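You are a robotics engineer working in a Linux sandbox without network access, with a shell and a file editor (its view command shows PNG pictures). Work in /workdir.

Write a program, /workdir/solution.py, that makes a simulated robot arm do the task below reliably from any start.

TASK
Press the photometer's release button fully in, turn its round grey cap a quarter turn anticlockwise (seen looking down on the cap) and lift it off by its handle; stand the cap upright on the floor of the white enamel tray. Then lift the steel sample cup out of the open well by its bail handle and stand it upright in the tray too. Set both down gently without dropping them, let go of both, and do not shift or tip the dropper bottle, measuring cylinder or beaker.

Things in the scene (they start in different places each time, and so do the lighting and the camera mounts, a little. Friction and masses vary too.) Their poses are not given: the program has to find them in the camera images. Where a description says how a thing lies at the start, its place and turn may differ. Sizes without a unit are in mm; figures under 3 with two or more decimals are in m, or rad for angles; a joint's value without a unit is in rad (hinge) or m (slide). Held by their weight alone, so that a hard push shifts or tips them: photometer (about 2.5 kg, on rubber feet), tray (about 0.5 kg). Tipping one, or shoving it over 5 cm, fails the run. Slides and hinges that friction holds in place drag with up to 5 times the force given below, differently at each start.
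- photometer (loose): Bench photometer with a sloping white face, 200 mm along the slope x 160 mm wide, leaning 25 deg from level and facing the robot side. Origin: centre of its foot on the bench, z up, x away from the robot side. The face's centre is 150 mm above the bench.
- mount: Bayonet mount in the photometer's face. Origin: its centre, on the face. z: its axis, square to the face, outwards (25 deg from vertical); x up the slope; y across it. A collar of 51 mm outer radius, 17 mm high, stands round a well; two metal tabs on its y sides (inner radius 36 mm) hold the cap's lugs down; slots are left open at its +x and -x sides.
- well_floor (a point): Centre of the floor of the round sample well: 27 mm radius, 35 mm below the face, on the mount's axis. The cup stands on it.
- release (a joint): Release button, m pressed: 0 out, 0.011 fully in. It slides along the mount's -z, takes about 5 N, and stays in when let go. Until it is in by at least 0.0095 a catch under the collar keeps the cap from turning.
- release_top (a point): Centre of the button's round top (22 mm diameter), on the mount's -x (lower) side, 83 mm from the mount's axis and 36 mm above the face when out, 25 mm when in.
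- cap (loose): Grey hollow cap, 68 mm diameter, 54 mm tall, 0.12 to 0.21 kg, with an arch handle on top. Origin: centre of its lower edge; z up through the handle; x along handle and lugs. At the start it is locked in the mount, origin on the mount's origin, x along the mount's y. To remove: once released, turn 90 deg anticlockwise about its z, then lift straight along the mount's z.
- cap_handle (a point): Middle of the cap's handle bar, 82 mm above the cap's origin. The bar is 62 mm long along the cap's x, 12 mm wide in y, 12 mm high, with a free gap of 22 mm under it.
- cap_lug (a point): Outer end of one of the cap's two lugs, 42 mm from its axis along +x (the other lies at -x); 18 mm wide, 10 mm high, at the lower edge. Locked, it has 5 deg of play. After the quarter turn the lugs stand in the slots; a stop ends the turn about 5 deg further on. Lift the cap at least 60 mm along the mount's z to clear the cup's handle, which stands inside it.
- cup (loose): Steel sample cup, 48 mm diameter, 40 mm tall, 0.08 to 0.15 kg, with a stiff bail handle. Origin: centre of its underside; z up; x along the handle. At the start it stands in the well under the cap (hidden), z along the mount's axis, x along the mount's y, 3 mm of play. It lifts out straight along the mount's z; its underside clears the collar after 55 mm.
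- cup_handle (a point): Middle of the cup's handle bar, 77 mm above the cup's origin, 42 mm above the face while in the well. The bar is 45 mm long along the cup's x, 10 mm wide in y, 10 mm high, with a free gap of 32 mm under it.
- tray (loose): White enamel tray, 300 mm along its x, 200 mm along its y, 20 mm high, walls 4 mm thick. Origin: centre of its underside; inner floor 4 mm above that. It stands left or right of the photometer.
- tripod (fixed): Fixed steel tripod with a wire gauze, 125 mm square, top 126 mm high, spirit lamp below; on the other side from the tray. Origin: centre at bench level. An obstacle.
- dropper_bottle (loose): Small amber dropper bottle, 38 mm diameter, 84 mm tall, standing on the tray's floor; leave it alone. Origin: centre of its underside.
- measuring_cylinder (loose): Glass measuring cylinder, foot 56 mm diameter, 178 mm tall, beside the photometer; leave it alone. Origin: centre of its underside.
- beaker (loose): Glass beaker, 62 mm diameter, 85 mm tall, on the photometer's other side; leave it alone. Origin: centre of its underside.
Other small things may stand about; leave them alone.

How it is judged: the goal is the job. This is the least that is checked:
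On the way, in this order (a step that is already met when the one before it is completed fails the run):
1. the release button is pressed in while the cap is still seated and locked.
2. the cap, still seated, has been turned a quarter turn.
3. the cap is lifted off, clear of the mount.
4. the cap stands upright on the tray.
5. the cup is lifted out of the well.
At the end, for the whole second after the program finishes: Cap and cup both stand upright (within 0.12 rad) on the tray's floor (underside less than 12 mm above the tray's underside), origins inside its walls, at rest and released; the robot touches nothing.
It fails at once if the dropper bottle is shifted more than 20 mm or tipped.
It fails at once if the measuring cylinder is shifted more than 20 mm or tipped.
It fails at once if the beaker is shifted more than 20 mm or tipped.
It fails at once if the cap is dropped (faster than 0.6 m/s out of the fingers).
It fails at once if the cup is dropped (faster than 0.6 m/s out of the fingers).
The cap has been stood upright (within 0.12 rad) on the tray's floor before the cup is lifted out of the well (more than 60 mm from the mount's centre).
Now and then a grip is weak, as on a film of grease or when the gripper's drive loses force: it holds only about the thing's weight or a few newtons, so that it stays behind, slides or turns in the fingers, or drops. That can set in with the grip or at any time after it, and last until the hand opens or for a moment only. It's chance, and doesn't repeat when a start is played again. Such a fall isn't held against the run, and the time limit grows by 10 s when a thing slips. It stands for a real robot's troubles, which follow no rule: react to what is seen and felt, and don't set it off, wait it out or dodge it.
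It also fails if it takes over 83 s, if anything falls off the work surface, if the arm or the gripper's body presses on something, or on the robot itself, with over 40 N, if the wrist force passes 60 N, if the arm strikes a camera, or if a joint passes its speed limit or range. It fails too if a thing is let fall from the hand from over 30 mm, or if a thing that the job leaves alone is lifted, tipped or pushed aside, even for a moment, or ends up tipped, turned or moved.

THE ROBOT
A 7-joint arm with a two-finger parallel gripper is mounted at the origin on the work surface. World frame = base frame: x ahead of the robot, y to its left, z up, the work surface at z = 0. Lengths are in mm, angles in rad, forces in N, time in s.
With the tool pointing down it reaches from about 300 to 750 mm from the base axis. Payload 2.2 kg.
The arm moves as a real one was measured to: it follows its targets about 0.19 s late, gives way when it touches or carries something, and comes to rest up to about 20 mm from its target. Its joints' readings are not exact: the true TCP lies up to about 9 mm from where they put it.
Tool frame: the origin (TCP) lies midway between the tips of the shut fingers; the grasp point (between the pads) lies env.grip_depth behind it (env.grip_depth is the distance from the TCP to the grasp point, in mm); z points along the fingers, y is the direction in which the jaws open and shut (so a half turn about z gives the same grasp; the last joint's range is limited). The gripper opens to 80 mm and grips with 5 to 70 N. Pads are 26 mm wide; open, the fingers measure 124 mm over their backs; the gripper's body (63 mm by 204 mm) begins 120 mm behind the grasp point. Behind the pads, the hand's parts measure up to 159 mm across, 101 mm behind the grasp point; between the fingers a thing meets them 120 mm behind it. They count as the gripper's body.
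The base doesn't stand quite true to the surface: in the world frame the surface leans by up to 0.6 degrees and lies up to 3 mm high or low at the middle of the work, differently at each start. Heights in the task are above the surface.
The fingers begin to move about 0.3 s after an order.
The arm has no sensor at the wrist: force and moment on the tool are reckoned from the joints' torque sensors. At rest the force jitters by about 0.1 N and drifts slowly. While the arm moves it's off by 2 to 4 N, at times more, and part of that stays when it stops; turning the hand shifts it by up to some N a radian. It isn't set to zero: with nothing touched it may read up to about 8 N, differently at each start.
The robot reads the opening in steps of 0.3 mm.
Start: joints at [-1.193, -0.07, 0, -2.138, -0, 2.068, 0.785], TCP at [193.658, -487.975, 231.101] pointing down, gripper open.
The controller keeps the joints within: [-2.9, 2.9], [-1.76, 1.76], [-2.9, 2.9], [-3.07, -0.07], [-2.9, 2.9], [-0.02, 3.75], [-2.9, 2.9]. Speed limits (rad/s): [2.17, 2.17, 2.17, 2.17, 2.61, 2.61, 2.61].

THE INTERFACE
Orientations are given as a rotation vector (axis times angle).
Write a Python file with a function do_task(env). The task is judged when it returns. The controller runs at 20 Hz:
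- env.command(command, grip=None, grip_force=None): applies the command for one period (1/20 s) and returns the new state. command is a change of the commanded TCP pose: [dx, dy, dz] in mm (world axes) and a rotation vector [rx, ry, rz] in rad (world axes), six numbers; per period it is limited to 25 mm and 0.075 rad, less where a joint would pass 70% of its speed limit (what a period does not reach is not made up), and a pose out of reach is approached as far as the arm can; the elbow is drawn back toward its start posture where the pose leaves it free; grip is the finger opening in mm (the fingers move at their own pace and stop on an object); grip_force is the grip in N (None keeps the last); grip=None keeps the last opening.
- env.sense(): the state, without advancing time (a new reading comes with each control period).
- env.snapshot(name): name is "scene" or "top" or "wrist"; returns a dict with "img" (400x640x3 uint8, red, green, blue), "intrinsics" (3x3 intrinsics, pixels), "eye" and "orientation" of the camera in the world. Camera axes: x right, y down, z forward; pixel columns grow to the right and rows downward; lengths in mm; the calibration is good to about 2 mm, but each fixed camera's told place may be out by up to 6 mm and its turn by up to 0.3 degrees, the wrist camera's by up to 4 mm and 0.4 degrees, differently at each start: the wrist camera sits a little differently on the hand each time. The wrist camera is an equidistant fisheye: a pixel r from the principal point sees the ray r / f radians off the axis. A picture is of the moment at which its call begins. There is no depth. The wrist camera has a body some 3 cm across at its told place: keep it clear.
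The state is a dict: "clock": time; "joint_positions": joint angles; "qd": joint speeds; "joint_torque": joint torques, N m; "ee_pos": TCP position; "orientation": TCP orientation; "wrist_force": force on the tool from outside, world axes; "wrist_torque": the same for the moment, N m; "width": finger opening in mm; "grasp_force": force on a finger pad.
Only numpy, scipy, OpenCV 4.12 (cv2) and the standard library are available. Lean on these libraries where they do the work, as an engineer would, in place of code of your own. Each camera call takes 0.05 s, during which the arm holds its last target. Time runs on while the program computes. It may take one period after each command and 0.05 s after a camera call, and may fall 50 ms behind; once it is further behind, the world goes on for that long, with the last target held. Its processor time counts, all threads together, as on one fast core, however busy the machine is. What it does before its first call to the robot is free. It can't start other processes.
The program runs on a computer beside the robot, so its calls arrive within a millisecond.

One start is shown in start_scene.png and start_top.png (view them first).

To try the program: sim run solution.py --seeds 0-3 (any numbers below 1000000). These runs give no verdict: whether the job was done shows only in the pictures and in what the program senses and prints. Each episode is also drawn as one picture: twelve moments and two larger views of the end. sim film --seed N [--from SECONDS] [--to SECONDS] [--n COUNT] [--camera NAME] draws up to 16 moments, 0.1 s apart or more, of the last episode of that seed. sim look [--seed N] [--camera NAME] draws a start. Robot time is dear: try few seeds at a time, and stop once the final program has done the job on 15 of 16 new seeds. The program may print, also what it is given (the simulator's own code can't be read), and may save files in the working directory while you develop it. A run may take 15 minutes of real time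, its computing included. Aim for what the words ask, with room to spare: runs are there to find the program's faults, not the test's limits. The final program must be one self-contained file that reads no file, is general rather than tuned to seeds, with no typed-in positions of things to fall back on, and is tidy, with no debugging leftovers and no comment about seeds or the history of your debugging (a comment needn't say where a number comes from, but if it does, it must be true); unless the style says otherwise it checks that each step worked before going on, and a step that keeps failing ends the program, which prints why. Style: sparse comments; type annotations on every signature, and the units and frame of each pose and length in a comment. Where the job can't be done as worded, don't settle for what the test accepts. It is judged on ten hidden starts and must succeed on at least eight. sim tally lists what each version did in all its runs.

View /workdir/start_scene.png

View /workdir/start_top.png

```bash
cd /workdir; ls -la; sim --help; sim run --help; sim look --help; sim film --help; nproc; python3 -c "import cv2,scipy,numpy;print(cv2.__version__,scipy.__version__,numpy.__version__)"; python3 -c "import matplotlib"
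```

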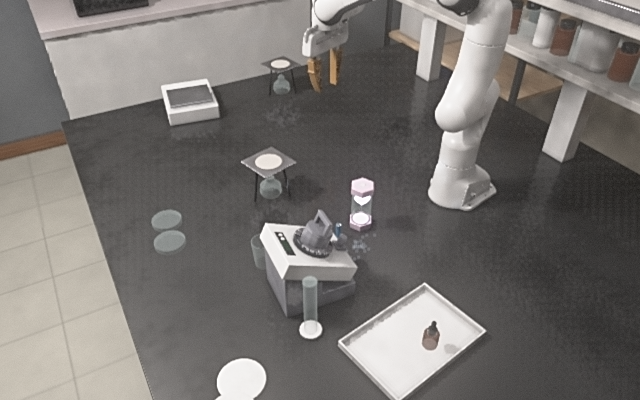

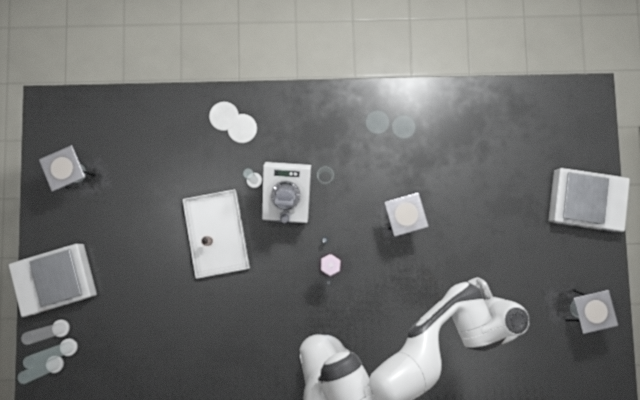

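```text
total 652
drwxr-xr-x  3 agent agent   4096 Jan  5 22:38 .
drwxr-xr-x 23 root  root    4096 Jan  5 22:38 ..
drwxr-xr-x  2 agent agent   4096 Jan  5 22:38 pics
-rw-r--r--  1 agent agent 348083 Jan  1  1970 start_scene.png
-rw-r--r--  1 agent agent 304293 Jan  1  1970 start_top.png
usage: sim [-h] {run,look,film,tally} ...

positional arguments:
  {run,look,film,tally}

options:
  -h, --help            show this help message and exit
usage: sim run [-h] [--seeds SEEDS] [--film] program

positional arguments:
  program

options:
  -h, --help     show this help message and exit
  --seeds SEEDS
  --film
usage: sim look [-h] [--seed SEED] [--camera CAMERA]

options:
  -h, --help       show this help message and exit
  --seed SEED
  --camera CAMERA
usage: sim film [-h] [--seed SEED] [--from START] [--to STOP] [--n N]
                [--camera CAMERA]

options:
  -h, --help       show this help message and exit
  --seed SEED
  --from START
  --to STOP
  --n N
  --camera CAMERA
4
4.12.0 1.16.1 2.3.5
Traceback (most recent call last):
  File "<string>", line 1, in <module>
    import matplotlib
ModuleNotFoundError: No module named 'matplotlib'
```

```bash
cd /workdir; for s in 0 1 2 3 4 5; do sim look --seed $s --camera top; sim look --seed $s --camera scene; done; sim look --seed 0 --camera wrist; ls pics; sim tally
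```

```text
picture: /workdir/pics/look_1.png
picture: /workdir/pics/look_2.png
picture: /workdir/pics/look_3.png
picture: /workdir/pics/look_4.png
picture: /workdir/pics/look_5.png
picture: /workdir/pics/look_6.png
picture: /workdir/pics/look_7.png
picture: /workdir/pics/look_8.png
picture: /workdir/pics/look_9.png
picture: /workdir/pics/look_10.png
picture: /workdir/pics/look_11.png
picture: /workdir/pics/look_12.png
picture: /workdir/pics/look_13.png
look_1.png
look_10.png
look_11.png
look_12.png
look_13.png
look_2.png
look_3.png
look_4.png
look_5.png
look_6.png
look_7.png
look_8.png
look_9.png
no runs yet
```

```bash
cd /workdir; python3 -c "
import cv2,numpy as np
I=[cv2.imread(f'pics/look_{i}.png') for i in range(1,14)]
print([i.shape for i in I])
cv2.imwrite('a.png',np.vstack([np.hstack(I[k:k+2]) for k in (0,2,4)]))
cv2.imwrite('b.png',np.vstack([np.hstack(I[k:k+2]) for k in (6,8,10)]))
"
```

View /workdir/a.png

View /workdir/b.png

View /workdir/pics/look_13.png

```text
[(400, 640, 3), (400, 640, 3), (400, 640, 3), (400, 640, 3), (400, 640, 3), (400, 640, 3), (400, 640, 3), (400, 640, 3), (400, 640, 3), (400, 640, 3), (400, 640, 3), (400, 640, 3), (400, 640, 3)]
```

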